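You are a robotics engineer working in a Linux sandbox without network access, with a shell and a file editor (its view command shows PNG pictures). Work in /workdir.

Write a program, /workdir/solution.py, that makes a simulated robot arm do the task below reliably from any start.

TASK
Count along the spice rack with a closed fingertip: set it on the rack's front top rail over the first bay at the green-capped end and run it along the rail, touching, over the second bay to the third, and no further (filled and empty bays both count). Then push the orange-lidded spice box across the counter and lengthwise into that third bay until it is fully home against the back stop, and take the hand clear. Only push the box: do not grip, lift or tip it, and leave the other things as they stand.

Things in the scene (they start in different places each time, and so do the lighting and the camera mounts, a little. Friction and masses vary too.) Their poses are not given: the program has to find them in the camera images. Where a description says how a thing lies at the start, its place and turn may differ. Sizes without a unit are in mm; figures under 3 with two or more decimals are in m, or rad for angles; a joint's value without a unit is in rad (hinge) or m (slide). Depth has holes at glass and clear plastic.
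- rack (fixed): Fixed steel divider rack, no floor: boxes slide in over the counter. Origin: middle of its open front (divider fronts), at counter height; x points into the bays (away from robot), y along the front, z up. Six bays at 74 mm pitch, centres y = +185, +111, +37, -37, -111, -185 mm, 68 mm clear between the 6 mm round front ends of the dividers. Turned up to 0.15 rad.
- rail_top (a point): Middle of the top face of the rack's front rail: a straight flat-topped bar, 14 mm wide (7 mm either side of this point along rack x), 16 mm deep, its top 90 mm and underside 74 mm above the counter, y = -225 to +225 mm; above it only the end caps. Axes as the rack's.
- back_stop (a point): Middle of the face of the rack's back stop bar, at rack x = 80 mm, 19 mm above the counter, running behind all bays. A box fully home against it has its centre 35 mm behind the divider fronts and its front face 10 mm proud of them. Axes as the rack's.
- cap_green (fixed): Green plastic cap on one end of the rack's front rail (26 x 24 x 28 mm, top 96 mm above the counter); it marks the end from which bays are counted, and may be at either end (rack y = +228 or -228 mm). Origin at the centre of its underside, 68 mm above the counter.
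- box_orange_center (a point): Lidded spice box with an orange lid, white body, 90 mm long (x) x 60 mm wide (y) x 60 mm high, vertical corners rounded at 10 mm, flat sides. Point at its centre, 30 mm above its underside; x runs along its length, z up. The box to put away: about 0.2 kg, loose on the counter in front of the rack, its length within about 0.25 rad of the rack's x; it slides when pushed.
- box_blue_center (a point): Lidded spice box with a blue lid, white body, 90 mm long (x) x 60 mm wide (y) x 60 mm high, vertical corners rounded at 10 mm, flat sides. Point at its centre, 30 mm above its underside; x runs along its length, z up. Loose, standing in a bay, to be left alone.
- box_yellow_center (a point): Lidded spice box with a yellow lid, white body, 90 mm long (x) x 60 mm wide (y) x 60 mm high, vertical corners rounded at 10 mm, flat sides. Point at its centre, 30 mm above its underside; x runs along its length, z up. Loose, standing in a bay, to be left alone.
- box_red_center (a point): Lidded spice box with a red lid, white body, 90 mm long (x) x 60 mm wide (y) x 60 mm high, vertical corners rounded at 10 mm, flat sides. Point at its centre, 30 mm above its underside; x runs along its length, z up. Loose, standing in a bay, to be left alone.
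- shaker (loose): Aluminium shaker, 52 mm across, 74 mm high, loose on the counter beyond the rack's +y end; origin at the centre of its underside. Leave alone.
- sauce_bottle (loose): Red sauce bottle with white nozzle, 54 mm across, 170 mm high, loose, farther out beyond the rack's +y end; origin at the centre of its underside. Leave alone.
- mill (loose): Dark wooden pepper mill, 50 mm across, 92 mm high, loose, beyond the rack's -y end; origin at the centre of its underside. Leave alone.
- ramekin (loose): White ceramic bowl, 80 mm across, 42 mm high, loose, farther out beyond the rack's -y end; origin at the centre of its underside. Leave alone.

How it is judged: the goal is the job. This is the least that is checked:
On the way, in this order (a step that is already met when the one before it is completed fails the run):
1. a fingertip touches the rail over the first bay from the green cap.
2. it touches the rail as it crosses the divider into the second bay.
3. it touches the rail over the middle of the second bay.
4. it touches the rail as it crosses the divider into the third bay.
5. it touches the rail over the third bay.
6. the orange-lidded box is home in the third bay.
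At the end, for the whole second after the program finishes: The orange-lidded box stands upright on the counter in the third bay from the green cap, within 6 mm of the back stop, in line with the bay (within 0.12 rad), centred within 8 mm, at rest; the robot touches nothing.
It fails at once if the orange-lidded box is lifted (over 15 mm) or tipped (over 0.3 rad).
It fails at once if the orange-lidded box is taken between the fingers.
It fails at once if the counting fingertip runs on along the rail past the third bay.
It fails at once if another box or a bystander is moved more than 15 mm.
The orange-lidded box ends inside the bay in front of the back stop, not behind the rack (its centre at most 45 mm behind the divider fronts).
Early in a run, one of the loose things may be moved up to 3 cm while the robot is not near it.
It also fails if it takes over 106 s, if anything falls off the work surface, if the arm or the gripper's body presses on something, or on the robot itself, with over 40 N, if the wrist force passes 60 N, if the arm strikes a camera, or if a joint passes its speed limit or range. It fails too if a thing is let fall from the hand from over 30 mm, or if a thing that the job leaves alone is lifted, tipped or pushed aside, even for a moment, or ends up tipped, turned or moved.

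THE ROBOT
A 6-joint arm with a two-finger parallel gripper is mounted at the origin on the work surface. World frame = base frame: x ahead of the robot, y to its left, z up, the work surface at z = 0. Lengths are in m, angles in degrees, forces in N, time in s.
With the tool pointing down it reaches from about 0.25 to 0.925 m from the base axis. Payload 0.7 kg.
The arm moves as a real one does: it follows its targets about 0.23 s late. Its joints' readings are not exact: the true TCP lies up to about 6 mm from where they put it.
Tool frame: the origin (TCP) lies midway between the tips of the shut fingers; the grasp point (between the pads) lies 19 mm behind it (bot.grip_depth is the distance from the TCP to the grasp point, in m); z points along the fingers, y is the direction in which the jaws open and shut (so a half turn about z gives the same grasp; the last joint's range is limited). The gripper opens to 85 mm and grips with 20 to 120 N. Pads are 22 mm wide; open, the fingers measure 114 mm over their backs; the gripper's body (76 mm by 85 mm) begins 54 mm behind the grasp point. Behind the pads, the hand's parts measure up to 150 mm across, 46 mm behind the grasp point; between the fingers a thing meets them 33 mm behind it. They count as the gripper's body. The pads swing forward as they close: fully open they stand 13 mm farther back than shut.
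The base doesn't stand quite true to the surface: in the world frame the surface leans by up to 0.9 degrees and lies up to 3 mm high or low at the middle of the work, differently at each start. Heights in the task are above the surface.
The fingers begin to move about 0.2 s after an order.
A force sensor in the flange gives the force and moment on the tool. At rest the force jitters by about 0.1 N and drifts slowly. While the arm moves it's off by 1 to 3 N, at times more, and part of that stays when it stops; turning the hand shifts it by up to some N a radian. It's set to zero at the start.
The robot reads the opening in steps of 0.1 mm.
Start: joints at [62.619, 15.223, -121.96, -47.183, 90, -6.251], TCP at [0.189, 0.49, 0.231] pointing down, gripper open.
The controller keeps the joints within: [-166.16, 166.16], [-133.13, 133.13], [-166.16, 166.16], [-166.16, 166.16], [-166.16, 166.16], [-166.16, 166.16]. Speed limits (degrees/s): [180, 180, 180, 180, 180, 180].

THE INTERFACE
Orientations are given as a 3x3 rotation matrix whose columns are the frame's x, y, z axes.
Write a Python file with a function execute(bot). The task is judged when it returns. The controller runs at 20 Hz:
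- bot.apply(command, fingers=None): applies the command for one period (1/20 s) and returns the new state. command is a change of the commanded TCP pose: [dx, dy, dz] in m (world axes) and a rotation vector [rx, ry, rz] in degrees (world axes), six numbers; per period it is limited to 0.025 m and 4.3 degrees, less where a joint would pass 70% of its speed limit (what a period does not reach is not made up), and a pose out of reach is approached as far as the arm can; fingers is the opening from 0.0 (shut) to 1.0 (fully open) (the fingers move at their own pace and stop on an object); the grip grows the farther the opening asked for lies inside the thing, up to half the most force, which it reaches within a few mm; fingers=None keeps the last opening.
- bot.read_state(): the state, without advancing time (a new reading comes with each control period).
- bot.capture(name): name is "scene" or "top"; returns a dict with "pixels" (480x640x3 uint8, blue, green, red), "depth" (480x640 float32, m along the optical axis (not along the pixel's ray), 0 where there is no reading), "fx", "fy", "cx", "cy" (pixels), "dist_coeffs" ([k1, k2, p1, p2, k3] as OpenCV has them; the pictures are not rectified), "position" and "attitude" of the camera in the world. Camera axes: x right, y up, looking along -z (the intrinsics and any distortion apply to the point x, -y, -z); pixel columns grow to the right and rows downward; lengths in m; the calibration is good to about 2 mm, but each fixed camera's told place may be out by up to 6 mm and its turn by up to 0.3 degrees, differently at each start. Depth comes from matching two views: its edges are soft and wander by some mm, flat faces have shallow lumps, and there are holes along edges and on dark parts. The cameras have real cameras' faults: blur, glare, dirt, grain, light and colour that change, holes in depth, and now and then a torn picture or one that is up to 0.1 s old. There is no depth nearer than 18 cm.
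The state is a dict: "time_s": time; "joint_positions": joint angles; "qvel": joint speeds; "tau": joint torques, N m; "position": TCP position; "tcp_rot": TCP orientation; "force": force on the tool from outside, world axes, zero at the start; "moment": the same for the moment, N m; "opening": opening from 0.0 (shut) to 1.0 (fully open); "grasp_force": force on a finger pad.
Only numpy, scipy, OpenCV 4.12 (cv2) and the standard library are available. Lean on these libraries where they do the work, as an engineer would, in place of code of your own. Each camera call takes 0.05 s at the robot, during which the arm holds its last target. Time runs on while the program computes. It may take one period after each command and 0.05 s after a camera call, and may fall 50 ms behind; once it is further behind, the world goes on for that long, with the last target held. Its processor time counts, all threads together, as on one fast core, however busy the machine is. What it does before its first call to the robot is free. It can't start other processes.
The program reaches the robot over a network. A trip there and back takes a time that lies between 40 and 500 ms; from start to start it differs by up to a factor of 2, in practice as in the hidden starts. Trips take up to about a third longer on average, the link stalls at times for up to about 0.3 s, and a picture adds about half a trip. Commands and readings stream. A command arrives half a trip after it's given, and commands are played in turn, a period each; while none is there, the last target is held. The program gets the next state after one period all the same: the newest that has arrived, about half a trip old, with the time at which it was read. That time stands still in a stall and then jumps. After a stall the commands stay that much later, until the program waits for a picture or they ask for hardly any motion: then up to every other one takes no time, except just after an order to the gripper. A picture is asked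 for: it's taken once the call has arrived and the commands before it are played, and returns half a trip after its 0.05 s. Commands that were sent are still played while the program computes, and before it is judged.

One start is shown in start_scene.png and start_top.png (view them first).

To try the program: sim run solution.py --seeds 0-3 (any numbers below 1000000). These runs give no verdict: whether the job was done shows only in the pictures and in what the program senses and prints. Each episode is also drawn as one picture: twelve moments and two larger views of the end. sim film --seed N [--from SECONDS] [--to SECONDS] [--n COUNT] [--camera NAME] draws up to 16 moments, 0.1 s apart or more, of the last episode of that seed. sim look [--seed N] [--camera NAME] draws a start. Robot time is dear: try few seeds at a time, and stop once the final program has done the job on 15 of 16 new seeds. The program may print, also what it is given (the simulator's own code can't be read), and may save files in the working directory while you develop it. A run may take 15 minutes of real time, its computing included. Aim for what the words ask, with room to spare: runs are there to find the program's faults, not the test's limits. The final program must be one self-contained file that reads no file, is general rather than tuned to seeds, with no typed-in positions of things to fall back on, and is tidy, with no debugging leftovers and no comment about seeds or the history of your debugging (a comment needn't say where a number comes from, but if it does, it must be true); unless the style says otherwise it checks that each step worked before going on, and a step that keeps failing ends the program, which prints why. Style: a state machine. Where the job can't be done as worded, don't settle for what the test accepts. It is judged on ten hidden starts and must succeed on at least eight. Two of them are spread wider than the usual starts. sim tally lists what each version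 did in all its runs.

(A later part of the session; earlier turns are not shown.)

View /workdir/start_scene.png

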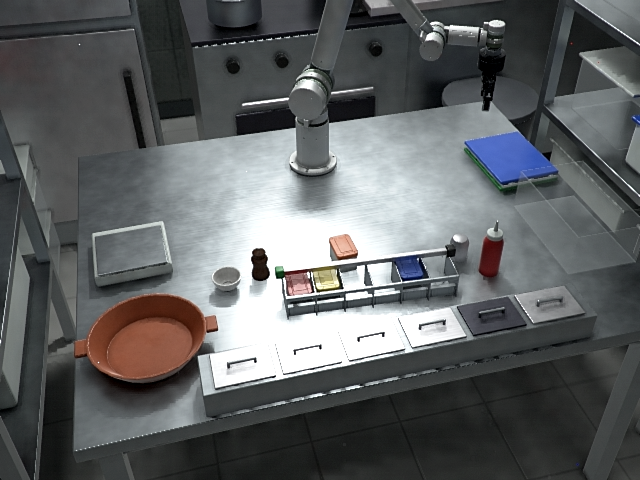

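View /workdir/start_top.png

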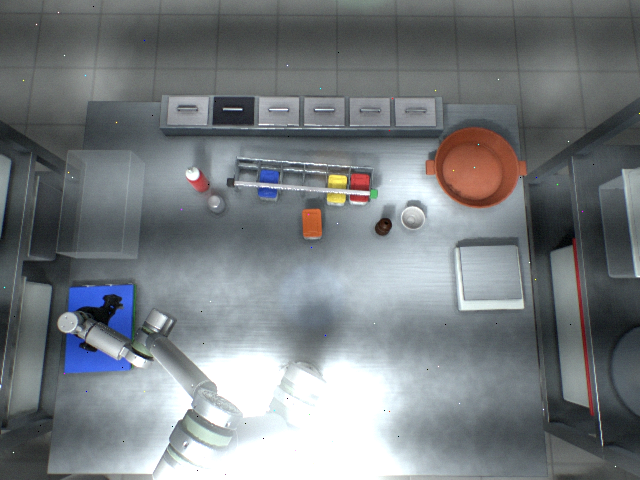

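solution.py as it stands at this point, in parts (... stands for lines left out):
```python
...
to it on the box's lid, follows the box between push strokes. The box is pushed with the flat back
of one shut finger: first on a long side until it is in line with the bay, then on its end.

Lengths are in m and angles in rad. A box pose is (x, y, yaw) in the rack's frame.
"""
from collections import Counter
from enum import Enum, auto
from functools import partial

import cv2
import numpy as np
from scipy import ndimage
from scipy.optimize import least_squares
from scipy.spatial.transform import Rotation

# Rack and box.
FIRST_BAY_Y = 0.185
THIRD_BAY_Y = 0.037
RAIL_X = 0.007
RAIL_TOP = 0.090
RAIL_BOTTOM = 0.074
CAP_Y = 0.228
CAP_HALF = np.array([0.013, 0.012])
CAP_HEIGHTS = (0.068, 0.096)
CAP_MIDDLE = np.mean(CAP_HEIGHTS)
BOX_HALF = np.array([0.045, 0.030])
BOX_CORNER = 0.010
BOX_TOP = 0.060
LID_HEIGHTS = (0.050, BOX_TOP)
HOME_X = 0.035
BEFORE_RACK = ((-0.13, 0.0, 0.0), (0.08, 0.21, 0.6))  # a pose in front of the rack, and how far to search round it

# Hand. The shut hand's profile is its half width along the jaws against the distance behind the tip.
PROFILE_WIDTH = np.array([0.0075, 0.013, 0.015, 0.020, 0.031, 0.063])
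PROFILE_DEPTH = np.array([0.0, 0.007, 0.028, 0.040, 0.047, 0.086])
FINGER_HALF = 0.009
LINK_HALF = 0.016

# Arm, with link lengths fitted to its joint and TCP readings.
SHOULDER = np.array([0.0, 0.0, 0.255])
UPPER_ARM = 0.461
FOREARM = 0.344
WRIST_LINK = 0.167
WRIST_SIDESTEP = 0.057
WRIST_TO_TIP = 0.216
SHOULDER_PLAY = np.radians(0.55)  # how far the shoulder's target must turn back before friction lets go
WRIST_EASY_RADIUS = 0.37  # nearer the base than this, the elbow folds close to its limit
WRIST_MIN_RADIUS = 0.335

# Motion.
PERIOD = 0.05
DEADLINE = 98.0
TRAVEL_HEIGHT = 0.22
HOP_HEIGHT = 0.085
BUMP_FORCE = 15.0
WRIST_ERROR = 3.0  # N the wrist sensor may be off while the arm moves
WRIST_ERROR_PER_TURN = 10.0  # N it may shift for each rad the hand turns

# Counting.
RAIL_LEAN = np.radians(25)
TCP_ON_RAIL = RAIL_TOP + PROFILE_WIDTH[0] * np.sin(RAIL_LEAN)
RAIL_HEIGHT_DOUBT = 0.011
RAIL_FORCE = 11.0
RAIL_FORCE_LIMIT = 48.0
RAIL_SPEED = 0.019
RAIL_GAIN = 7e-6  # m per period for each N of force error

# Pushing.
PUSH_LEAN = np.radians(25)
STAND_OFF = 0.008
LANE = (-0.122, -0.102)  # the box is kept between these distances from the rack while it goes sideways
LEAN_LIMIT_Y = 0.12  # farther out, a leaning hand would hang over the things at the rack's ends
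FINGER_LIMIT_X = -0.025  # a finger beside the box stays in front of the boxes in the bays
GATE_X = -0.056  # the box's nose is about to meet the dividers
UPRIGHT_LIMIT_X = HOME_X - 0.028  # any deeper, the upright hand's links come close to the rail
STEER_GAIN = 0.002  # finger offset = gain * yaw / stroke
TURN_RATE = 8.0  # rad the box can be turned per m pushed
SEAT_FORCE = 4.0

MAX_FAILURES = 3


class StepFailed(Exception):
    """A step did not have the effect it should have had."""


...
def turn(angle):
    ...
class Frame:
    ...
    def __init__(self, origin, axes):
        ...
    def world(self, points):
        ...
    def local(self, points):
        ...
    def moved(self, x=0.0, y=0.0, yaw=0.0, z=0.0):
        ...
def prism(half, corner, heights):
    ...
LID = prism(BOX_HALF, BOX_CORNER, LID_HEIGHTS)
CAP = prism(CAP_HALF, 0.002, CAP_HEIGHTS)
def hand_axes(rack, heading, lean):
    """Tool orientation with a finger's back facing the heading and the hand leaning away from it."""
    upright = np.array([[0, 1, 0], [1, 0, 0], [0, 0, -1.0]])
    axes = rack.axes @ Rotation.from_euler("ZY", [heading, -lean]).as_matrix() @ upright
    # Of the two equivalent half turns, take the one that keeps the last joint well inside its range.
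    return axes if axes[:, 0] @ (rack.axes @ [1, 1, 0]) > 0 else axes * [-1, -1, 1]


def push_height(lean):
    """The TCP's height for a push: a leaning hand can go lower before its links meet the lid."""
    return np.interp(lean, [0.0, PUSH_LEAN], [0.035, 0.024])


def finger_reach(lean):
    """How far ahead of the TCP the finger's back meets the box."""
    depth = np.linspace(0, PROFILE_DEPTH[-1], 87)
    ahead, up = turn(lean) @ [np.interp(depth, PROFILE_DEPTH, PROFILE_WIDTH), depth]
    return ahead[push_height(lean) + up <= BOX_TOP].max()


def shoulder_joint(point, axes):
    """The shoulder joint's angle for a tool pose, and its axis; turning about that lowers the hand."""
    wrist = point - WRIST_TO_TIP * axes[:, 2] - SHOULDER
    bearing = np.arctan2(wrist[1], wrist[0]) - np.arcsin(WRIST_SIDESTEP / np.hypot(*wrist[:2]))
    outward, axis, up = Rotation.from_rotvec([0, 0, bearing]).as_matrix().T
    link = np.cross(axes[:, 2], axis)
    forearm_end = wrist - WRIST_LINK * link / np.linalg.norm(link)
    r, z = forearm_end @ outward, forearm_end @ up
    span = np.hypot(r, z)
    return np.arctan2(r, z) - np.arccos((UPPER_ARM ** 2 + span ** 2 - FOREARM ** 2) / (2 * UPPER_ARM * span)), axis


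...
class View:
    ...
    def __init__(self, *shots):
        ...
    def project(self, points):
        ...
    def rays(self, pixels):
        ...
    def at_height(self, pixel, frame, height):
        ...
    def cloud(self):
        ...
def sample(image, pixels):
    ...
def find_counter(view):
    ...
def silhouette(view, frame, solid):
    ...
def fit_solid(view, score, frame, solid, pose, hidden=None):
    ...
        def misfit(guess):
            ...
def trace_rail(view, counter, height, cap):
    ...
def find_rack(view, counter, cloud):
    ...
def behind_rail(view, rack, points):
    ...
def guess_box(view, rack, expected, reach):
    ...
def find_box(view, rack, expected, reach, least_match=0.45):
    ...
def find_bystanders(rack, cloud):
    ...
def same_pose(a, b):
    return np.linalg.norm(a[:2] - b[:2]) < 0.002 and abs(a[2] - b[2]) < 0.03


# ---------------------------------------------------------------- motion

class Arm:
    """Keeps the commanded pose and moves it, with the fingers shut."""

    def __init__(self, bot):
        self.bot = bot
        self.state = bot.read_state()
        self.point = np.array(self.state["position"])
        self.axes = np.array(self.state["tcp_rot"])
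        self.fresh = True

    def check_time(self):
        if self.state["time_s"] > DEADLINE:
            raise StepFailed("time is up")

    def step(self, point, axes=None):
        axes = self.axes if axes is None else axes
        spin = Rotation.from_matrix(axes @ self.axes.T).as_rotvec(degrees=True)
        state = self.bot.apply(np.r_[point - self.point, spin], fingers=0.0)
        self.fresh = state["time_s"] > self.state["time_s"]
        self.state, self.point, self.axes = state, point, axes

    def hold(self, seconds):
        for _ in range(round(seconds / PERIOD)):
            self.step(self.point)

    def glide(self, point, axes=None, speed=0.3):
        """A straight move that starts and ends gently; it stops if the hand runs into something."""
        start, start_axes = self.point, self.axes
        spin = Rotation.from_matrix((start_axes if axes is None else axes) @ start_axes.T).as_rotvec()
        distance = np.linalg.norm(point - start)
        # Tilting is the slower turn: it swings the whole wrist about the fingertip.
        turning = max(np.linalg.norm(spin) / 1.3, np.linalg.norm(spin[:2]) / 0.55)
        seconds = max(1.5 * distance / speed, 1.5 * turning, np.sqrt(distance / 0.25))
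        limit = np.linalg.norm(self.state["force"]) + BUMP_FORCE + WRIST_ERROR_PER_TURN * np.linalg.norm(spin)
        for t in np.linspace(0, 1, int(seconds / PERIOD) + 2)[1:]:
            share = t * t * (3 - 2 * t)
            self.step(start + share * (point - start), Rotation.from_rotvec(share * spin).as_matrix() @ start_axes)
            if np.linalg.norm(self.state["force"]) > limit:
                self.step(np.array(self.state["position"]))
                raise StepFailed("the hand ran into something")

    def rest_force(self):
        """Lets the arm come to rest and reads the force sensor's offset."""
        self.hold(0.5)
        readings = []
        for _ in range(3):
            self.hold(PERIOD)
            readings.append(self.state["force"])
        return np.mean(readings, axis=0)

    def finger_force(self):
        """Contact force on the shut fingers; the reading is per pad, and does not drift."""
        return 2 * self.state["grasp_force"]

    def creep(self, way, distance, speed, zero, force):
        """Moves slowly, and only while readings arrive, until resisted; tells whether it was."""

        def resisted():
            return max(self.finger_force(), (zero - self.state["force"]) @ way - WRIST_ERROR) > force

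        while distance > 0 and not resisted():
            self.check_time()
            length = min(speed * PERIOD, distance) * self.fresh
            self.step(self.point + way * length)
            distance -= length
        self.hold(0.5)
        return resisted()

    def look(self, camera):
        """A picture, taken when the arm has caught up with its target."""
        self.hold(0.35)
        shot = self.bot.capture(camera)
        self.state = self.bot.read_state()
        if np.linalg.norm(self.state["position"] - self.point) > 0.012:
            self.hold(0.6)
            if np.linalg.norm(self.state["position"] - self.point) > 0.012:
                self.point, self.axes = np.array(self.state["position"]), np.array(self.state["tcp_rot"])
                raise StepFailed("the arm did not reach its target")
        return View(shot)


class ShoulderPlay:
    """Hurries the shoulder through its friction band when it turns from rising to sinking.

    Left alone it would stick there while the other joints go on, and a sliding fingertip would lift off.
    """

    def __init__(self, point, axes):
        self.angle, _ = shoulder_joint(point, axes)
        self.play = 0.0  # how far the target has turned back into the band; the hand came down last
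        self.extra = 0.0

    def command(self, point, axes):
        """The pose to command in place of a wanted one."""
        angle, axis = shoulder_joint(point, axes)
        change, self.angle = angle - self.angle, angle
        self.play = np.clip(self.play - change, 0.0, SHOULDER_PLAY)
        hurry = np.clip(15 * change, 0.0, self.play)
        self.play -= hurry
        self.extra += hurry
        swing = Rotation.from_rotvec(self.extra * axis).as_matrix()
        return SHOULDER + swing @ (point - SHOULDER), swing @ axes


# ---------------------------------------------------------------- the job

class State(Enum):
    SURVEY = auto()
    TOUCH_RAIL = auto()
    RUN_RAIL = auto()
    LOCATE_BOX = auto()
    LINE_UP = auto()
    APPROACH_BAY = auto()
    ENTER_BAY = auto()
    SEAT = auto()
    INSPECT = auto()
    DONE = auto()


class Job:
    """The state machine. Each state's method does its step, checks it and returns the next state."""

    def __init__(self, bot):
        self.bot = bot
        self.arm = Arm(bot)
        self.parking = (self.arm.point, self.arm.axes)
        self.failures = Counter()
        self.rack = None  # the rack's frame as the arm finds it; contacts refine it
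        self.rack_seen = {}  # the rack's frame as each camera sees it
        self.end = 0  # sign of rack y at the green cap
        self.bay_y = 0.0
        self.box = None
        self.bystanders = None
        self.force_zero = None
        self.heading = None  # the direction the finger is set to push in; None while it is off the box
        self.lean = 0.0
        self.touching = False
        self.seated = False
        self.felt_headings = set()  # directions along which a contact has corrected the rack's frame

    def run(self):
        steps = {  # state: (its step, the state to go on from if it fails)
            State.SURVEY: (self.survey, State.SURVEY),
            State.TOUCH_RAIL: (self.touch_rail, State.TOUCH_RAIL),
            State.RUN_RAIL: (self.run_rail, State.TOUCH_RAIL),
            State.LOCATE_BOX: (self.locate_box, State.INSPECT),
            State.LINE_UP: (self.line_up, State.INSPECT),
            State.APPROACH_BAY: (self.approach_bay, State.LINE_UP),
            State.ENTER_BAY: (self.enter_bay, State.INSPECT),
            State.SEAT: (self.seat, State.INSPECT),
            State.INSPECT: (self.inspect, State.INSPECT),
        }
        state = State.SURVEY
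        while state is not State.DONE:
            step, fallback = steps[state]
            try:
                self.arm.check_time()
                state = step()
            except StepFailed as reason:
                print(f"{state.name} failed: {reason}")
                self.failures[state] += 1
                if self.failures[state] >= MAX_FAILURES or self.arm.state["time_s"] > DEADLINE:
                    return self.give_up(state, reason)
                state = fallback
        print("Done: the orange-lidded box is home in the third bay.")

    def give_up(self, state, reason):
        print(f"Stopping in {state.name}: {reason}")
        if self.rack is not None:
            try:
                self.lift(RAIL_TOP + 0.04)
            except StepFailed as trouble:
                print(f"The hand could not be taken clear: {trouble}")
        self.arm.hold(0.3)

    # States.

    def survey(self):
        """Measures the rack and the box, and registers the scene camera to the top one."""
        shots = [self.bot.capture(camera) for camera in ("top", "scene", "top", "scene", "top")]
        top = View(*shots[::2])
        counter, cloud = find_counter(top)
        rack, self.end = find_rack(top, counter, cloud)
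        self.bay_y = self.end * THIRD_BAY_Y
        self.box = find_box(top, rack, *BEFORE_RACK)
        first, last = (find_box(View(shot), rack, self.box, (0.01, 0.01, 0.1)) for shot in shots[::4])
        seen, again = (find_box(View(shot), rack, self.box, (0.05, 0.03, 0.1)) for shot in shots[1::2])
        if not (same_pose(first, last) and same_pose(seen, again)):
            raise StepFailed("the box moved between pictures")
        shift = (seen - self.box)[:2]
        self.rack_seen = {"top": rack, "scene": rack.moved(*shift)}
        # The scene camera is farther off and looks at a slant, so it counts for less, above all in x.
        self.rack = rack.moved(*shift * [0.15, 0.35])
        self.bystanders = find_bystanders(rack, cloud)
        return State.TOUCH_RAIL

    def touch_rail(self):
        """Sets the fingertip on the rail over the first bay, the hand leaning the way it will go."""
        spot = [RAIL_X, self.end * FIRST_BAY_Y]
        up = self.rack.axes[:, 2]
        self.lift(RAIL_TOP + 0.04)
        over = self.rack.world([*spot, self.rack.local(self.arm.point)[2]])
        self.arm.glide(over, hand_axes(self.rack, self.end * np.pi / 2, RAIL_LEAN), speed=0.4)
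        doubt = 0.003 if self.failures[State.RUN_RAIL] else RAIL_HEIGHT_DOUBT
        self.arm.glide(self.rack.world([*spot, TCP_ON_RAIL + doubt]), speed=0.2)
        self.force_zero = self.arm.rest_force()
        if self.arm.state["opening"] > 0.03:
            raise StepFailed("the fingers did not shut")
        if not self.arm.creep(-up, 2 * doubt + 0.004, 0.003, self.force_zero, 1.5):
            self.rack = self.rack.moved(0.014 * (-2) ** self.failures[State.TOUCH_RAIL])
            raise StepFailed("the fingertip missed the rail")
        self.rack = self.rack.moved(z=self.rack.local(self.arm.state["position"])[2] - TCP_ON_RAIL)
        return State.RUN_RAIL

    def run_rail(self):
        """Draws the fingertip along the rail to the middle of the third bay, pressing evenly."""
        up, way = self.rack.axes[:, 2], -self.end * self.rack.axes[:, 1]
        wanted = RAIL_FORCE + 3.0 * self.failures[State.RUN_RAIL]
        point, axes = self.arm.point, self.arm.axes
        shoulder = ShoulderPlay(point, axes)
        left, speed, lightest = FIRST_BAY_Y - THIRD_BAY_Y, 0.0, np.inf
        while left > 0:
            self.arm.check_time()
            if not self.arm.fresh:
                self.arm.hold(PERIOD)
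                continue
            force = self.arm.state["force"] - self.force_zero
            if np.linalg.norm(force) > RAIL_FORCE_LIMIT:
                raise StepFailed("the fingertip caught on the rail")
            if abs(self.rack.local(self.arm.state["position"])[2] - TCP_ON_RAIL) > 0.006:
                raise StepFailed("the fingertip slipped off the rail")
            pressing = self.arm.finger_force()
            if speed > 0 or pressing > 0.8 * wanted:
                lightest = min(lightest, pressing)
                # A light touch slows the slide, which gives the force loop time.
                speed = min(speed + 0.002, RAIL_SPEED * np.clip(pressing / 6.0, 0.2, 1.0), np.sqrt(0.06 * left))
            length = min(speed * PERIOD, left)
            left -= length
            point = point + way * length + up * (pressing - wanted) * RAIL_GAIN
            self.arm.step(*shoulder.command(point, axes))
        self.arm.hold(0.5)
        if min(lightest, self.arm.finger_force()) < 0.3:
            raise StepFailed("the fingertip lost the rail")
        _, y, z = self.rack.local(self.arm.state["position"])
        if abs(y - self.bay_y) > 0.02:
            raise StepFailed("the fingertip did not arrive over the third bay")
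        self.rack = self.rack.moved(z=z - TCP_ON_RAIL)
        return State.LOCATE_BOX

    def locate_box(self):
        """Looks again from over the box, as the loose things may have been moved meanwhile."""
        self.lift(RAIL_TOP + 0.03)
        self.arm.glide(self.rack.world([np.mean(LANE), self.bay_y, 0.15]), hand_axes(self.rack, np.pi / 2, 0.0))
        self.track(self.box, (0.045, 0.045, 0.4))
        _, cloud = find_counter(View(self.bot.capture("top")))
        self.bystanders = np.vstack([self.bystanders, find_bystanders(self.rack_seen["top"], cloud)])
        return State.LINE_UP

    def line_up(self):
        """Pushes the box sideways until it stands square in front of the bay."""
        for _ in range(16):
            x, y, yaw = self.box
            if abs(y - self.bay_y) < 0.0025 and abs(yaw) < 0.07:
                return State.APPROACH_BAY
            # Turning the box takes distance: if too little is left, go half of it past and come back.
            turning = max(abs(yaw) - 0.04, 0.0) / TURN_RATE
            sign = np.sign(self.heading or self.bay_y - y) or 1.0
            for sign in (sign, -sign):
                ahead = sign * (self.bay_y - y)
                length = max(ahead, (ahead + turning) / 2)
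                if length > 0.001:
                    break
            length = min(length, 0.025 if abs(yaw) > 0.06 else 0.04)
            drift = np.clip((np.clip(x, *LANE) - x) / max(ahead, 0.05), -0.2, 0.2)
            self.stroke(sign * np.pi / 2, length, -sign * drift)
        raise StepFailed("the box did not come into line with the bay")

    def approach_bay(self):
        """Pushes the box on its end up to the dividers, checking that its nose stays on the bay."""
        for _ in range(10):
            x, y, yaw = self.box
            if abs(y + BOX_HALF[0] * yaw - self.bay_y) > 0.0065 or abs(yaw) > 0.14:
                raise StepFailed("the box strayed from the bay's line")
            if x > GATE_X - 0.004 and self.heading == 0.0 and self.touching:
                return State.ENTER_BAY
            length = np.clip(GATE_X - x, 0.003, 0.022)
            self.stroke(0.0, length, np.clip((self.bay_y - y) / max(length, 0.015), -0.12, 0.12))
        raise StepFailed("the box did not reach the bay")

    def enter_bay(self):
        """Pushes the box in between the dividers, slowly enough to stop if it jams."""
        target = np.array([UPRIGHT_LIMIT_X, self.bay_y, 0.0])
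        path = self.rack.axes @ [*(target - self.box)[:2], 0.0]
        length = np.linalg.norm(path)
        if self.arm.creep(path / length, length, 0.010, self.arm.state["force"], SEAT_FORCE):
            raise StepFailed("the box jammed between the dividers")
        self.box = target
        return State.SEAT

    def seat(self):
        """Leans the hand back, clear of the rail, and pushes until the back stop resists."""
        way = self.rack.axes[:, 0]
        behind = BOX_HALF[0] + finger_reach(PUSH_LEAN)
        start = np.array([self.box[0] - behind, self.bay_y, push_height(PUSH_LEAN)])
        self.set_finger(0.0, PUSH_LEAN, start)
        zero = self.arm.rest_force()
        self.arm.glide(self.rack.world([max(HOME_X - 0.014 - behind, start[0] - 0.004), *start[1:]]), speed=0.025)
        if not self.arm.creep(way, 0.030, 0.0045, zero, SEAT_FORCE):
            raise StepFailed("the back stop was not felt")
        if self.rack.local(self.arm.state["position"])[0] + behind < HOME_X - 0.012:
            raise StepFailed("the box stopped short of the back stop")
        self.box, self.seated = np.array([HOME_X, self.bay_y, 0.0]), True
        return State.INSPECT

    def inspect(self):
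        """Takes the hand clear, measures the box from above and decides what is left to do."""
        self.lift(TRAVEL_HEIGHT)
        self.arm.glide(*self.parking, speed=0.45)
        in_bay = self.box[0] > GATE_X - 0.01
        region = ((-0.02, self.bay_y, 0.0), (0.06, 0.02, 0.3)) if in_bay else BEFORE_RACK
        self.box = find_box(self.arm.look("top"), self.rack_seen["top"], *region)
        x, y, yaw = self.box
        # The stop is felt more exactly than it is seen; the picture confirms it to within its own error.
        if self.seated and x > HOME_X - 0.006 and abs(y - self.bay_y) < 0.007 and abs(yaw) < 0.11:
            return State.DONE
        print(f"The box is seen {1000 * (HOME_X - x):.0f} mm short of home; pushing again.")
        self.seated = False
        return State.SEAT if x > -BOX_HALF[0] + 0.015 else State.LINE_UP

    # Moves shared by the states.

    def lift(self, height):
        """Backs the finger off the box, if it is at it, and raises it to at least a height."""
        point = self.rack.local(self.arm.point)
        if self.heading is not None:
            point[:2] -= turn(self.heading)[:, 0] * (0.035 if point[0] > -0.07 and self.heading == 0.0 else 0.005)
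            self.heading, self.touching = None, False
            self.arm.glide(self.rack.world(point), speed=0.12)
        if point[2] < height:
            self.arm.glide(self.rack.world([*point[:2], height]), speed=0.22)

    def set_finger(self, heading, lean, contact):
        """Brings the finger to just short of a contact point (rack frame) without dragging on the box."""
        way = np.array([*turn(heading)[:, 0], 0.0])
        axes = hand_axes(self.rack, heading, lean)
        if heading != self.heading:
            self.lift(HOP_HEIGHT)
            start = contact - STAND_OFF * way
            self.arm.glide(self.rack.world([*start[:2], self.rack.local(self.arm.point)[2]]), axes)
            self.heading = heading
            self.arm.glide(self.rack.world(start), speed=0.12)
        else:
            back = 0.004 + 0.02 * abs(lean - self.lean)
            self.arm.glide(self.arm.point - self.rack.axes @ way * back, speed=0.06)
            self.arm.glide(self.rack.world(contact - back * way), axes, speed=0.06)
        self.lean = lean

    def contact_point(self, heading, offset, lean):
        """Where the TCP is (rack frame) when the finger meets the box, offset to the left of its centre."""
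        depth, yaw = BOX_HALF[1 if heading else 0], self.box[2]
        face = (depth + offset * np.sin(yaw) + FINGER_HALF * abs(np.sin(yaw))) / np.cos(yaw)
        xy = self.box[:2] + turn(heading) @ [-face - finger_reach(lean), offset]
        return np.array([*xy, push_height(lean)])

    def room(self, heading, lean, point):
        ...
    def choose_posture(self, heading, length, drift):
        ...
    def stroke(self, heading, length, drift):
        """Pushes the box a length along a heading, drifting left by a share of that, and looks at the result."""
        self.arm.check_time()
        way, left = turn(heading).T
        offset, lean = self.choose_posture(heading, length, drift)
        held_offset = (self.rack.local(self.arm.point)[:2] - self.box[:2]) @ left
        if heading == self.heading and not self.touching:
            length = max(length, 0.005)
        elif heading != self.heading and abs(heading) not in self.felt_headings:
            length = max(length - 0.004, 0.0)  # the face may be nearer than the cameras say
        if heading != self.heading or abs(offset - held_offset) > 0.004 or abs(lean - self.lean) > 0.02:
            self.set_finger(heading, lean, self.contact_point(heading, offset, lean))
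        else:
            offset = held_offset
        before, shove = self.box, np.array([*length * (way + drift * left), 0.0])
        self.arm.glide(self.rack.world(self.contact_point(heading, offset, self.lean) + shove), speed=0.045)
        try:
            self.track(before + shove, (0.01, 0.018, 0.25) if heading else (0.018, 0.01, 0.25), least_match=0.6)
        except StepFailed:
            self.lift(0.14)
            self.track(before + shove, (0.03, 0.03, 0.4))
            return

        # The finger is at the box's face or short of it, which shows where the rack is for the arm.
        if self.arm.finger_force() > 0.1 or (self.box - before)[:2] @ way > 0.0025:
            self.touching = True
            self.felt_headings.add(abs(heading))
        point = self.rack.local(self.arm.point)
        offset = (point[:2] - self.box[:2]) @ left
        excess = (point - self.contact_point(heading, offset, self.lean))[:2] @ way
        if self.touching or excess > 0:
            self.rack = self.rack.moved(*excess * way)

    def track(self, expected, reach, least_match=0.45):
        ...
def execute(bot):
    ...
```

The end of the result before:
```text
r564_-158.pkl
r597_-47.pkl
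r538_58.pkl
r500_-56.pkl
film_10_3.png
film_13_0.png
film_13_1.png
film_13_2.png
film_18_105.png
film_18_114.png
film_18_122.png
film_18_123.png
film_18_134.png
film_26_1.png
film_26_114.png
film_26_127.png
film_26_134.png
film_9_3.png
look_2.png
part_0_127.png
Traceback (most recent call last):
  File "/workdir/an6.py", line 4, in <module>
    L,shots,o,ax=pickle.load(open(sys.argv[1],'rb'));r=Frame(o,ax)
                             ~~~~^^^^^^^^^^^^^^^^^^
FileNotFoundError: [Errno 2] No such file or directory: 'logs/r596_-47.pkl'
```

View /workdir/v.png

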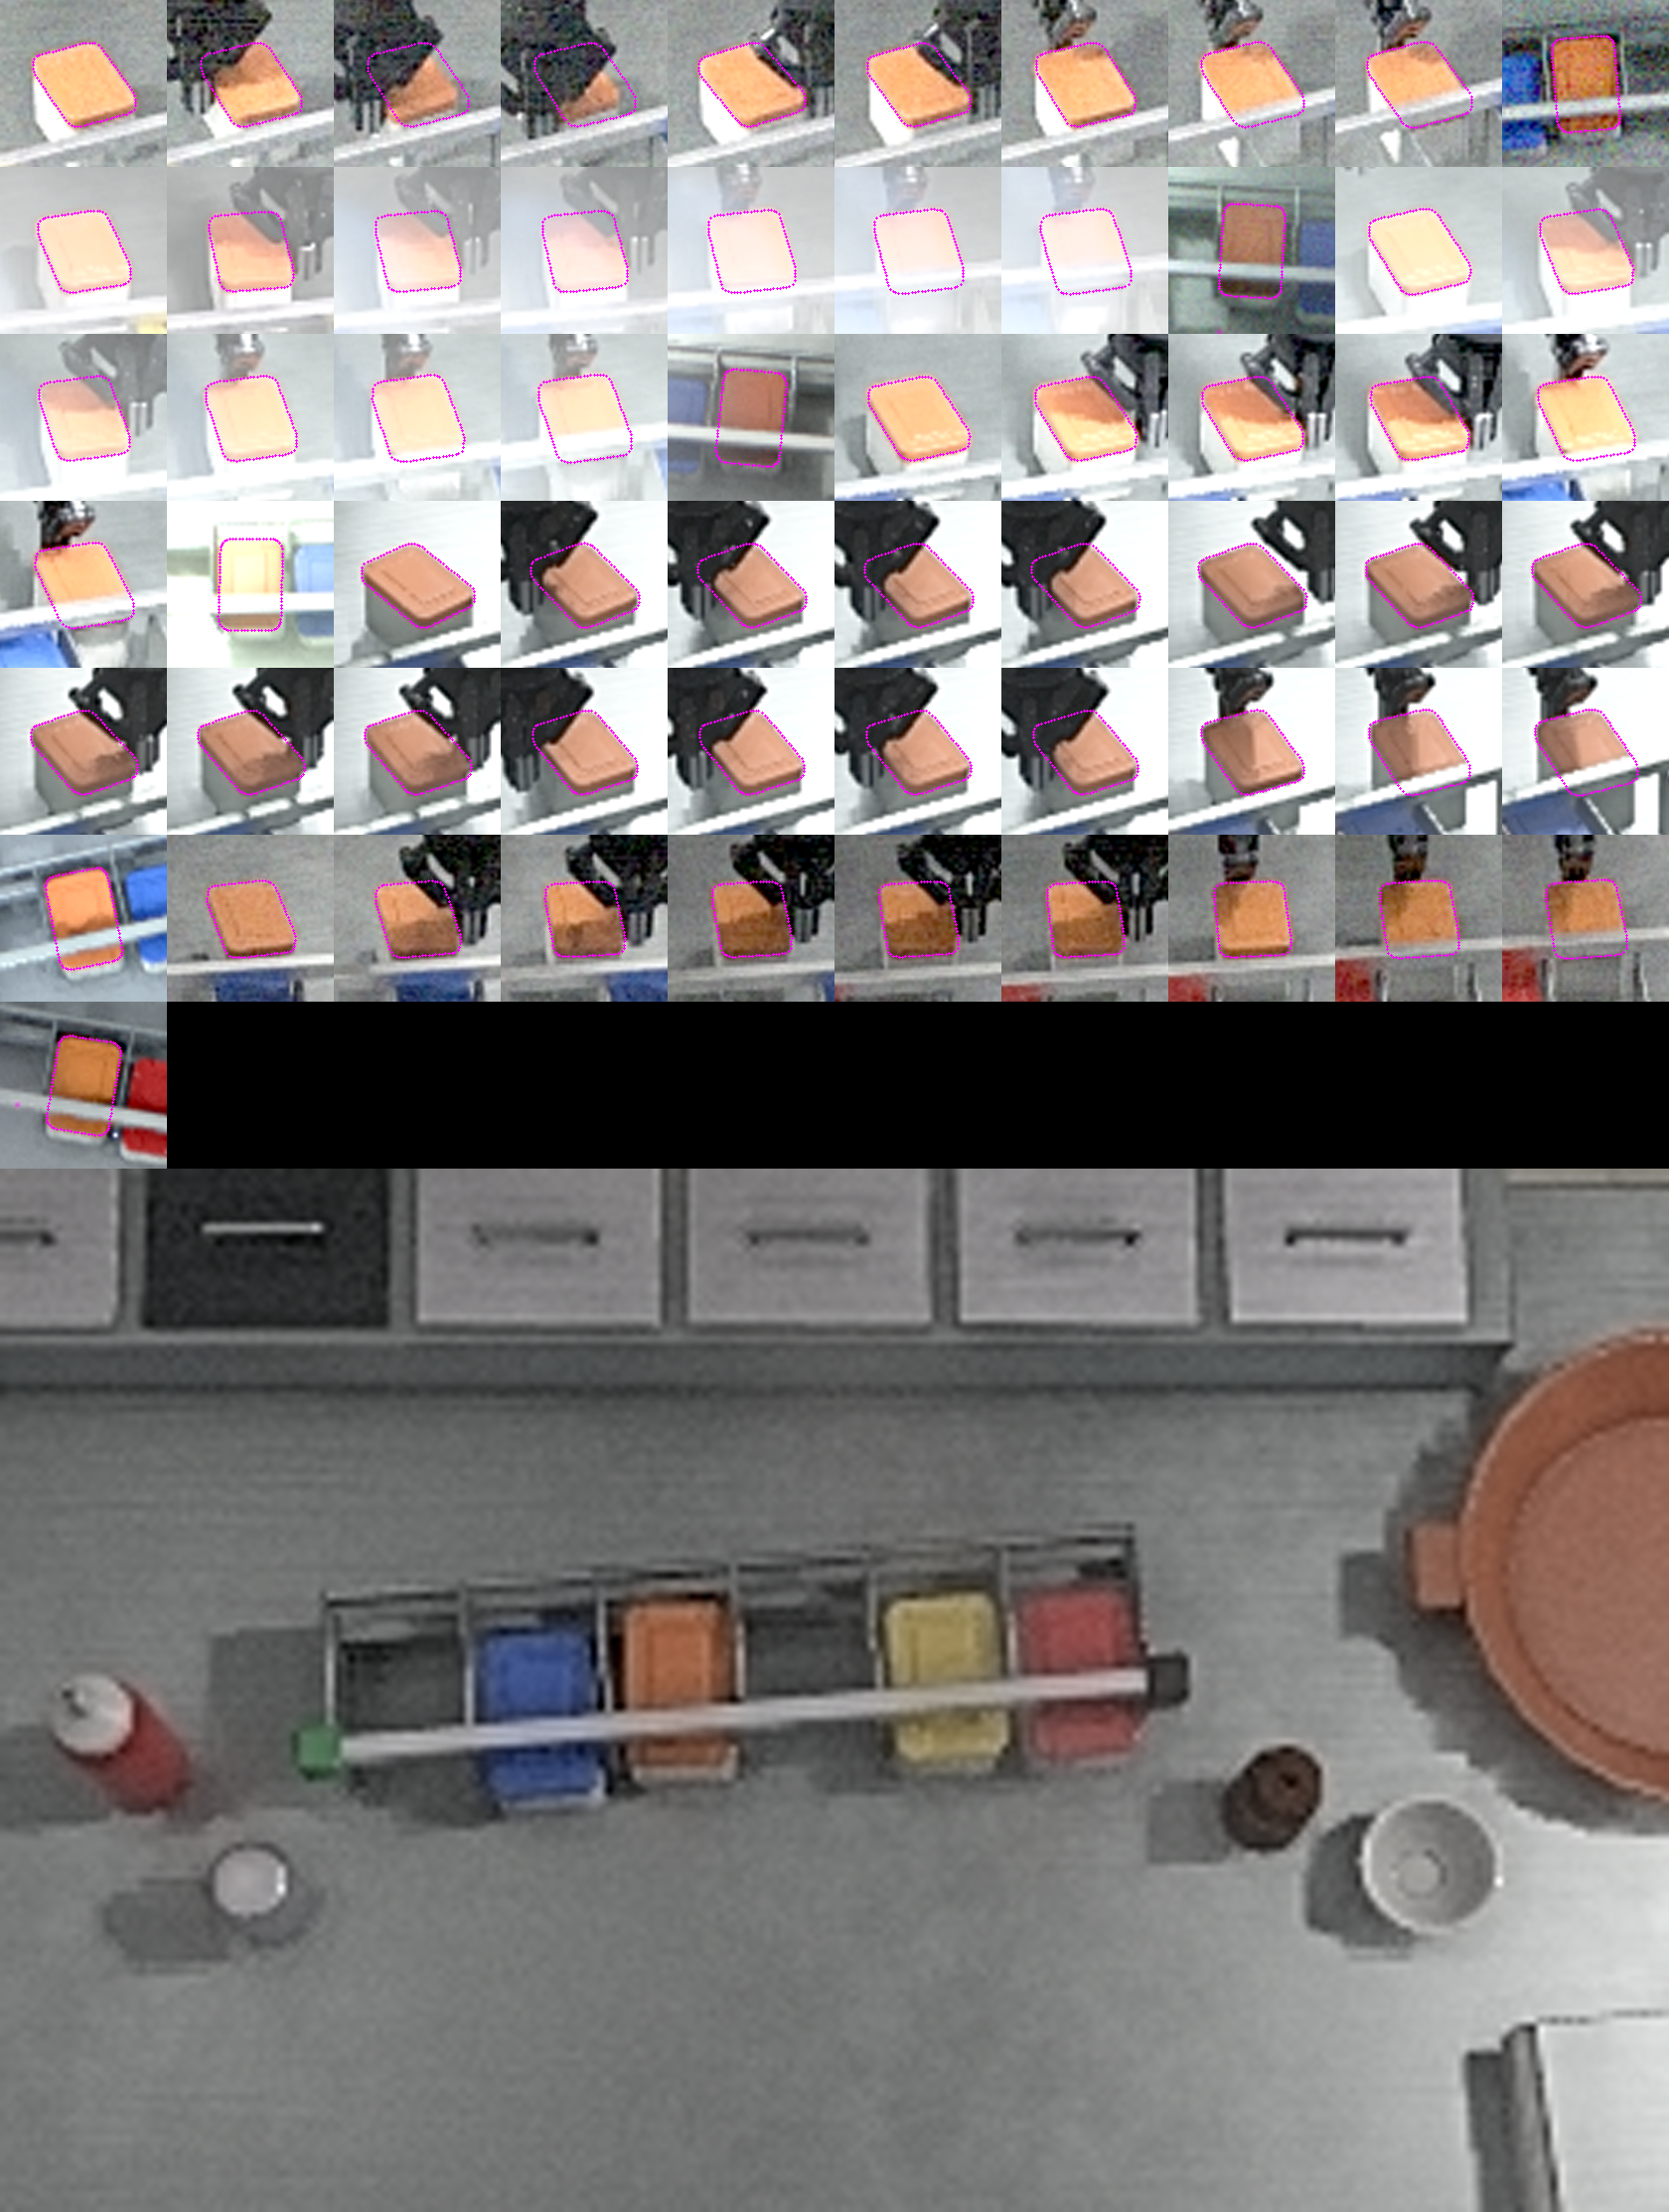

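```bash
cd /workdir; python3 - <<'E'
s=open('solution.py').read()
def R(a,b):
    global s
    assert s.count(a)==1,a
    s=s.replace(a,b)
def B(start,end,new):
    global s
    i=s.index(start);j=s.index(end,i);s=s[:i]+new+s[j:]
R("from functools import partial\n","from functools import partial\nfrom typing import NamedTuple\n")
R("[0.0075, 0.013, 0.015,","[0.0075, 0.012, 0.015,")
R("[0.0, 0.007, 0.028,","[0.0, 0.008, 0.028,")
R("PUSH_LEAN = np.radians(25)\n","")
R("UPRIGHT_LIMIT_X = HOME_X - 0.028  # any deeper, the upright hand's links come close to the rail\n","RAIL_MARGIN = 0.014  # between the rail and the hand's links, until the hand leans back\n")
R("BUMP_FORCE = 15.0\n","SERVO_SHORTFALL = 0.001  # joint friction stops the hand about this far short of its target\nBUMP_FORCE = 15.0\n")
R("SEAT_FORCE = 4.0\n","SEAT_FORCE = 4.0\nFULL_LEAN_RADIUS = 0.53  # in a bay nearer the base than this, the full lean would use up the wrist's range\n")
B("def push_height","def shoulder_joint",'''class Posture(NamedTuple):
    """How the hand is held for a push: its lean away from the box, and the TCP's height."""

    lean: float
    height: float

    def reach(self, below=BOX_TOP):
        """How far ahead of the TCP the hand sticks out below a height; by default, where it meets the box."""
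        depth = np.linspace(0, PROFILE_DEPTH[-1], 87)
        ahead, up = turn(self.lean) @ [np.interp(depth, PROFILE_DEPTH, PROFILE_WIDTH), depth]
        return ahead[self.height + up <= below].max()


UPRIGHT = Posture(0.0, 0.035)
HALF_LEAN = Posture(np.radians(15), 0.042)
FULL_LEAN = Posture(np.radians(25), 0.024)


''')
R("        self.lean = 0.0\n","        self.posture = UPRIGHT\n")
B("    def enter_bay","    def inspect",'''    def enter_bay(self):
        """Pushes the box in between the dividers, slowly enough to stop if it jams."""
        self.set_finger(0.0, self.posture, self.contact_point(0.0, 0.0, self.posture))
        zero = self.arm.rest_force()
        tcp_x = -RAIL_MARGIN - self.posture.reach(below=RAIL_TOP)
        path = self.rack.world([tcp_x, self.bay_y, self.posture.height]) - self.arm.point
        length = np.linalg.norm(path)
        if self.arm.creep(path / length, length, 0.010, zero, SEAT_FORCE):
            raise StepFailed("the box jammed between the dividers")
        self.box = np.array([tcp_x + self.posture.reach() + BOX_HALF[0], self.bay_y, 0.0])
        return State.SEAT

    def seat(self):
        """Leans the hand back, clear of the rail, and pushes until the back stop resists."""
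        radius = np.hypot(*self.rack.world([0.0, self.bay_y, 0.0])[:2])
        posture = FULL_LEAN if radius > FULL_LEAN_RADIUS else HALF_LEAN
        behind = BOX_HALF[0] + posture.reach()
        self.set_finger(0.0, posture, self.contact_point(0.0, 0.0, posture))
        zero = self.arm.rest_force()
        nearly = max(HOME_X - 0.014 - behind, self.rack.local(self.arm.point)[0])
        self.arm.glide(self.rack.world([nearly, self.bay_y, posture.height]), speed=0.025)
        if not self.arm.creep(self.rack.axes[:, 0], 0.032, 0.0045, zero, SEAT_FORCE):
            raise StepFailed("the back stop was not felt")
        if self.rack.local(self.arm.state["position"])[0] + behind < HOME_X - 0.012:
            raise StepFailed("the box stopped short of the back stop")
        self.box, self.seated = np.array([HOME_X, self.bay_y, 0.0]), True
        return State.INSPECT

''')
B("        # The stop is felt more","    # Moves shared",'''        if not self.seated:
            return State.SEAT if x > -BOX_HALF[0] + 0.015 else State.LINE_UP
        # The stop is felt more exactly than it is seen; the picture confirms it to within its own error.
        if abs(x - HOME_X) > 0.006 or abs(y - self.bay_y) > 0.007 or abs(yaw) > 0.11:
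            self.seated = False
            raise StepFailed("the box is not seen standing square against the back stop")
        return State.DONE

''')
R("""            point[:2] -= turn(self.heading)[:, 0] * (0.035 if point[0] > -0.07 and self.heading == 0.0 else 0.005)
""","""            by_rail = self.heading == 0.0 and point[0] > -0.07
            point[:2] -= turn(self.heading)[:, 0] * (0.035 if by_rail else 0.005)
""")
R("def set_finger(self, heading, lean, contact)","def set_finger(self, heading, posture, contact)")
R("axes = hand_axes(self.rack, heading, lean)\n","axes = hand_axes(self.rack, heading, posture.lean)\n")
R("abs(lean - self.lean)\n            self.arm","abs(posture.lean - self.posture.lean)\n            self.arm")
R("        self.lean = lean\n","        self.posture = posture\n")
R("def contact_point(self, heading, offset, lean)","def contact_point(self, heading, offset, posture)")
R("finger_reach(lean), offset]","posture.reach(), offset]")
R("[*xy, push_height(lean)]","[*xy, posture.height]")
B("    def room(","        try:\n            self.track(before",'''    def room(self, heading, offset, posture):
        """The hand's least distance, in a sideways push, from the bystanders, the rack and its reach limit."""
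        point = self.contact_point(heading, offset, posture)
        apart = self.bystanders - point
        across, behind = turn(-posture.lean) @ [apart[:, 1] * np.sign(heading) + STAND_OFF, apart[:, 2] + 0.005]
        width = np.interp(behind, PROFILE_DEPTH, PROFILE_WIDTH)
        bystanders = np.maximum(abs(apart[:, 0]) - LINK_HALF, abs(across) - width).min(initial=1.0)
        wrist = self.rack.world(point) - WRIST_TO_TIP * hand_axes(self.rack, heading, posture.lean)[:, 2]
        return min(bystanders, SHELVED_FRONT_X - LINK_HALF - point[0], np.hypot(*wrist[:2]) - WRIST_MIN_RADIUS)

    def choose_posture(self, heading, length, drift):
        """The finger's place along the box's face, and the hand's posture.

        The finger goes in line with the push, shifted to turn the box square. Beside the box the hand
        leans away, out of the camera's sight line, if there is room; behind it, it leans forward as
        far as it takes to keep the wrist away from the base.
        """
        depth, half = BOX_HALF[::-1] if heading else BOX_HALF
        limit = half - BOX_CORNER - FINGER_HALF - 0.002
        wanted = np.clip(STEER_GAIN * self.box[2] / max(length, 0.012) - drift * depth, -limit, limit)
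        point = self.contact_point(heading, wanted, UPRIGHT)
        if not heading:
            lacking = WRIST_EASY_RADIUS + STAND_OFF - np.hypot(*self.rack.world(point)[:2])
            return wanted, UPRIGHT._replace(lean=-np.arcsin(np.clip(lacking / WRIST_TO_TIP, 0.0, 0.35)))
        if abs(point[1]) < LEAN_LIMIT_Y and self.room(heading, wanted, FULL_LEAN) > 0.015:
            return wanted, FULL_LEAN
        options = []
        for offset in np.r_[wanted, np.linspace(-limit, limit, 13)]:
            room = self.room(heading, offset, UPRIGHT)
            options.append((min(room, 0.010) - 0.2 * abs(offset - wanted), room, offset))
        _, room, offset = max(options)
        if room < -0.002:
            raise StepFailed("there is no room for the hand beside the box")
        return offset, UPRIGHT

    def stroke(self, heading, length, drift):
        """Pushes the box a length along a heading, drifting left by a share of that, and looks at the result."""
        self.arm.check_time()
        way, left = turn(heading).T
        offset, posture = self.choose_posture(heading, length, drift)
        held_offset = (self.rack.local(self.arm.point) - self.box)[:2] @ left
        if heading == self.heading and not self.touching:
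            length = max(length, 0.005)
        elif heading != self.heading and abs(heading) not in self.felt_headings:
            length = max(length - 0.004, 0.0)  # the face may be nearer than the cameras say
        if heading == self.heading and abs(offset - held_offset) < 0.004 and abs(posture.lean - self.posture.lean) < 0.02:
            offset = held_offset
        else:
            self.set_finger(heading, posture, self.contact_point(heading, offset, posture))
        before, shove = self.box, np.array([*(length + SERVO_SHORTFALL) * (way + drift * left), 0.0])
        self.arm.glide(self.rack.world(self.contact_point(heading, offset, self.posture) + shove), speed=0.045)
''')
R("""        point = self.rack.local(self.arm.point)
        offset = (point[:2] - self.box[:2]) @ left
        excess = (point - self.contact_point(heading, offset, self.lean))[:2] @ way
""","""        point = self.rack.local(self.arm.point)
        offset = (point - self.box)[:2] @ left
        excess = (point - self.contact_point(heading, offset, self.posture))[:2] @ way - SERVO_SHORTFALL
""")
R("FINGER_LIMIT_X = -0.025  # a finger beside the box stays in front of the boxes in the bays\n","SHELVED_FRONT_X = -0.025  # the boxes in the bays may stick out this far\n")
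open('solution.py','w').write(s)
E
sed -i 's/job.lean\*57/job.posture.lean*57/' devtail.py; cat solution.py devtail.py > dev.py; sim run dev.py --seeds 127,134,109,116 | grep -v drawn; sim tally | tail -4
```

```text
seed 127: ran (62.53 s, 0.32 s of it while the program computed)
  peaks (forces smoothed over 0.04 s; joint_speed as a share of its limit): {'wrist_N': 30.12, 'joint_speed': 0.47}
  printed:
    rack [496.3 -54.4  -0.8] 6.8 end 1 scene [-22.7   5.7]
    survey t=0.0 F=0.0 j3,j4=-122,-47 box [-100.3  -71.3    1.5] cal [-3.4  2.   0. ] 
    touch_rail t=11.9 F=15.0 j3,j4=-136,-78 box [-100.3  -71.3    1.5] cal [-3.4  2.  -5.3] 
    run_rail t=20.6 F=30.6 j3,j4=-136,-78 box [-100.3  -71.3    1.5] cal [-3.4  2.  -5.4] fz 13.3 7.6..21.4
    locate_box t=22.9 F=16.9 j3,j4=-151,-79 box [-100.2  -71.4    1.3] cal [-3.4  2.  -5.4] 
       h=1.6 l=40 d=0.02 off=3 lean=25 [-98.7 -33.6  -1.2] 1 m=0.83
       h=1.6 l=40 d=0.05 off=-4 lean=25 [-102.2    6.7   -0.3] 1 m=0.79
       h=1.6 l=30 d=-0.00 off=-5 lean=25 [-103.    37.3    1.5] 1 m=0.78
    line_up t=32.8 F=4.1 j3,j4=-151,-82 box [-103.    37.3    1.5] cal [-3.4 -0.6 -5.4] 
       h=0.0 l=22 d=-0.01 off=3 lean=-12 [-84.   36.7  -1.1] 1 m=1.00
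       h=0.0 l=22 d=0.01 off=-1 lean=-7 [-60.2  36.3  -1.2] 1 m=1.00
       h=0.0 l=4 d=0.05 off=-5 lean=-1 [-58.6  35.9  -0.4] 1 m=1.00
    approach_bay t=41.4 F=4.2 j3,j4=-158,-115 box [-58.6  35.9  -0.4] cal [-4.  -0.6 -5.4] 
    enter_bay t=49.9 F=2.4 j3,j4=-156,-115 box [ 7.3 37.   0. ] cal [-4.  -0.6 -5.4] 
    seat t=56.7 F=17.7 j3,j4=-153,-137 box [35. 37.  0.] cal [-4.  -0.6 -5.4] 
    inspect t=61.0 F=18.2 j3,j4=-154,-135 box [35.1 35.8 -1.3] cal [-4.  -0.6 -5.4] 
    Done: the orange-lidded box is home in the third bay.
seed 134: ran (60.0 s, 0.32 s of it while the program computed)
  peaks (forces smoothed over 0.04 s; joint_speed as a share of its limit): {'wrist_N': 29.59, 'joint_speed': 0.42}
  printed:
    rack [596.2 -43.6  -0.6] 4.6 end 1 scene [-1.3  8.9]
    survey t=0.0 F=0.0 j3,j4=-122,-47 box [-97.6  16.8   1.6] cal [-0.2  3.1 -0. ] 
    touch_rail t=12.4 F=14.2 j3,j4=-129,-64 box [-97.6  16.8   1.6] cal [-0.2  3.1 -6.4] 
    run_rail t=21.1 F=30.9 j3,j4=-117,-64 box [-97.6  16.8   1.6] cal [-0.2  3.1 -6.7] fz 10.8 8.3..20.8
    locate_box t=23.4 F=16.9 j3,j4=-133,-66 box [-97.3  16.8   2. ] cal [-0.2  3.1 -6.7] 
       h=1.6 l=20 d=0.09 off=5 lean=25 [-94.7  27.   -1. ] 1 m=0.88
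       h=1.6 l=10 d=0.15 off=-9 lean=25 [-97.9  36.7  -0.3] 1 m=0.81
    line_up t=29.8 F=4.3 j3,j4=-134,-70 box [-97.9  36.7  -0.3] cal [-0.2  9.  -6.7] 
       h=0.0 l=22 d=0.02 off=-3 lean=-0 [-82.1  39.1   0.3] 1 m=0.84
       h=0.0 l=22 d=-0.10 off=4 lean=-0 [-60.1  37.3   0.3] 1 m=0.96
       h=0.0 l=4 d=-0.02 off=4 lean=-0 [-56.9  37.3   1.5] 1 m=0.90
    approach_bay t=37.6 F=4.0 j3,j4=-146,-99 box [-56.9  37.3   1.5] cal [ 3.2  9.  -6.7] 
    enter_bay t=46.0 F=2.1 j3,j4=-138,-91 box [ 7.8 37.   0. ] cal [ 3.2  9.  -6.7] 
    seat t=54.0 F=17.8 j3,j4=-137,-133 box [35. 37.  0.] cal [ 3.2  9.  -6.7] 
    inspect t=58.5 F=18.4 j3,j4=-144,-131 box [35.2 37.6  1.2] cal [ 3.2  9.  -6.7] 
    Done: the orange-lidded box is home in the third bay.
seed 109: ran (61.38 s, 0.33 s of it while the program computed)
  peaks (forces smoothed over 0.04 s; joint_speed as a share of its limit): {'wrist_N': 21.1, 'joint_speed': 0.44}
  printed:
    rack [512.5  46.   -1. ] -2.9 end 1 scene [-0.9 17.7]
    survey t=0.0 F=0.0 j3,j4=-122,-47 box [-113.5  103.8    8.4] cal [-0.1  6.2 -0. ] 
    touch_rail t=10.5 F=12.5 j3,j4=-128,-84 box [-113.5  103.8    8.4] cal [-0.1  6.2 -1.9] 
    run_rail t=19.2 F=22.7 j3,j4=-132,-84 box [-113.5  103.8    8.4] cal [-0.1  6.2 -2.3] fz 10.3 5.6..14.7
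    locate_box t=21.5 F=18.2 j3,j4=-145,-77 box [-113.   103.6    8.6] cal [-0.1  6.2 -2.3] 
       h=-1.6 l=25 d=0.00 off=17 lean=0 [-118.    84.3   -1. ] 1 m=0.80
       h=-1.6 l=40 d=0.00 off=-2 lean=0 [-116.8   43.9   -0.7] 1 m=0.88
       h=-1.6 l=7 d=0.00 off=-1 lean=25 [-117.8   38.     0.4] 1 m=1.00
    line_up t=31.5 F=3.6 j3,j4=-147,-102 box [-117.8   38.     0.4] cal [-0.1  7.6 -2.3] 
       h=0.0 l=22 d=-0.04 off=4 lean=-7 [-96.9  35.6  -0.4] 1 m=0.84
       h=0.0 l=22 d=0.07 off=-3 lean=-3 [-74.6  36.9  -0.2] 1 m=0.83
       h=0.0 l=19 d=0.00 off=-2 lean=-0 [-55.7  38.4  -1.2] 1 m=0.93
    approach_bay t=40.3 F=3.8 j3,j4=-157,-111 box [-55.7  38.4  -1.2] cal [-3.5  7.6 -2.3] 
    enter_bay t=48.5 F=1.7 j3,j4=-151,-107 box [ 7.8 37.   0. ] cal [-3.5  7.6 -2.3] 
    seat t=55.9 F=17.2 j3,j4=-148,-128 box [35. 37.  0.] cal [-3.5  7.6 -2.3] 
    inspect t=59.9 F=17.6 j3,j4=-148,-126 box [36.4 33.8 -0.6] cal [-3.5  7.6 -2.3] 
    Done: the orange-lidded box is home in the third bay.
seed 116: ran (67.33 s, 0.29 s of it while the program computed)
  peaks (forces smoothed over 0.04 s; joint_speed as a share of its limit): {'wrist_N': 19.2, 'joint_speed': 0.46}
  printed:
    rack [570.9 -10.9   0. ] 7.6 end -1 scene [  2.1 -13.3]
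    survey t=0.0 F=0.0 j3,j4=-122,-47 box [-110.7   94.6   -4.5] cal [ 0.3 -4.7 -0. ] 
    touch_rail t=12.1 F=15.1 j3,j4=-137,-83 box [-110.7   94.6   -4.5] cal [ 0.3 -4.7 -1.7] 
    run_rail t=20.9 F=22.9 j3,j4=-122,-83 box [-110.7   94.6   -4.5] cal [ 0.3 -4.7 -1.7] fz 10.3 4.6..13.6
    locate_box t=23.2 F=20.0 j3,j4=-136,-78 box [-110.2   94.5   -5.2] cal [ 0.3 -4.7 -1.7] 
       h=-1.6 l=25 d=0.00 off=-10 lean=0 [-107.6   78.3   -0.8] 1 m=0.98
       h=-1.6 l=40 d=0.00 off=-1 lean=0 [-106.9   38.2   -0.5] 1 m=0.90
       h=-1.6 l=40 d=0.00 off=3 lean=25 [-110.5   -1.4   -0.4] 1 m=1.00
       h=-1.6 l=36 d=0.00 off=4 lean=25 [-111.3  -36.5   -0.2] 1 m=1.00
    line_up t=36.6 F=5.2 j3,j4=-143,-106 box [-111.3  -36.5   -0.2] cal [ 0.3 -8.8 -1.7] 
       h=0.0 l=22 d=-0.02 off=-1 lean=-0 [-92.7 -35.5  -1.1] 1 m=0.97
       h=0.0 l=22 d=-0.07 off=-1 lean=-0 [-70.4 -36.8  -0.9] 1 m=0.97
       h=0.0 l=14 d=-0.01 off=-1 lean=-0 [-56.3 -37.2  -0.8] 1 m=0.96
    approach_bay t=44.3 F=4.1 j3,j4=-151,-108 box [-56.3 -37.2  -0.8] cal [-0.1 -8.8 -1.7] 
    enter_bay t=52.5 F=2.6 j3,j4=-141,-94 box [  7.8 -37.    0. ] cal [-0.1 -8.8 -1.7] 
    seat t=61.1 F=18.8 j3,j4=-140,-135 box [ 35. -37.   0.] cal [-0.1 -8.8 -1.7] 
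    inspect t=65.9 F=19.6 j3,j4=-148,-132 box [ 36.5 -36.   -0.5] cal [-0.1 -8.8 -1.7] 
    Done: the orange-lidded box is home in the third bay.
4 run
version 7, cap.py: 4 runs, on seeds 105,122-123,134; peak wrist force 0 N, highest fall 0 mm, largest shift of a thing to be left alone 0 mm
version 8, dev.py: 4 runs, on seeds 1,114,127,134; peak wrist force 35 N, highest fall 0 mm, largest shift of a thing to be left alone 0 mm
version 9, dev.py: 4 runs, on seeds 109,116,127,134; peak wrist force 30 N, highest fall 0 mm, largest shift of a thing to be left alone 0 mm
The program as it stands hasn't run.
```

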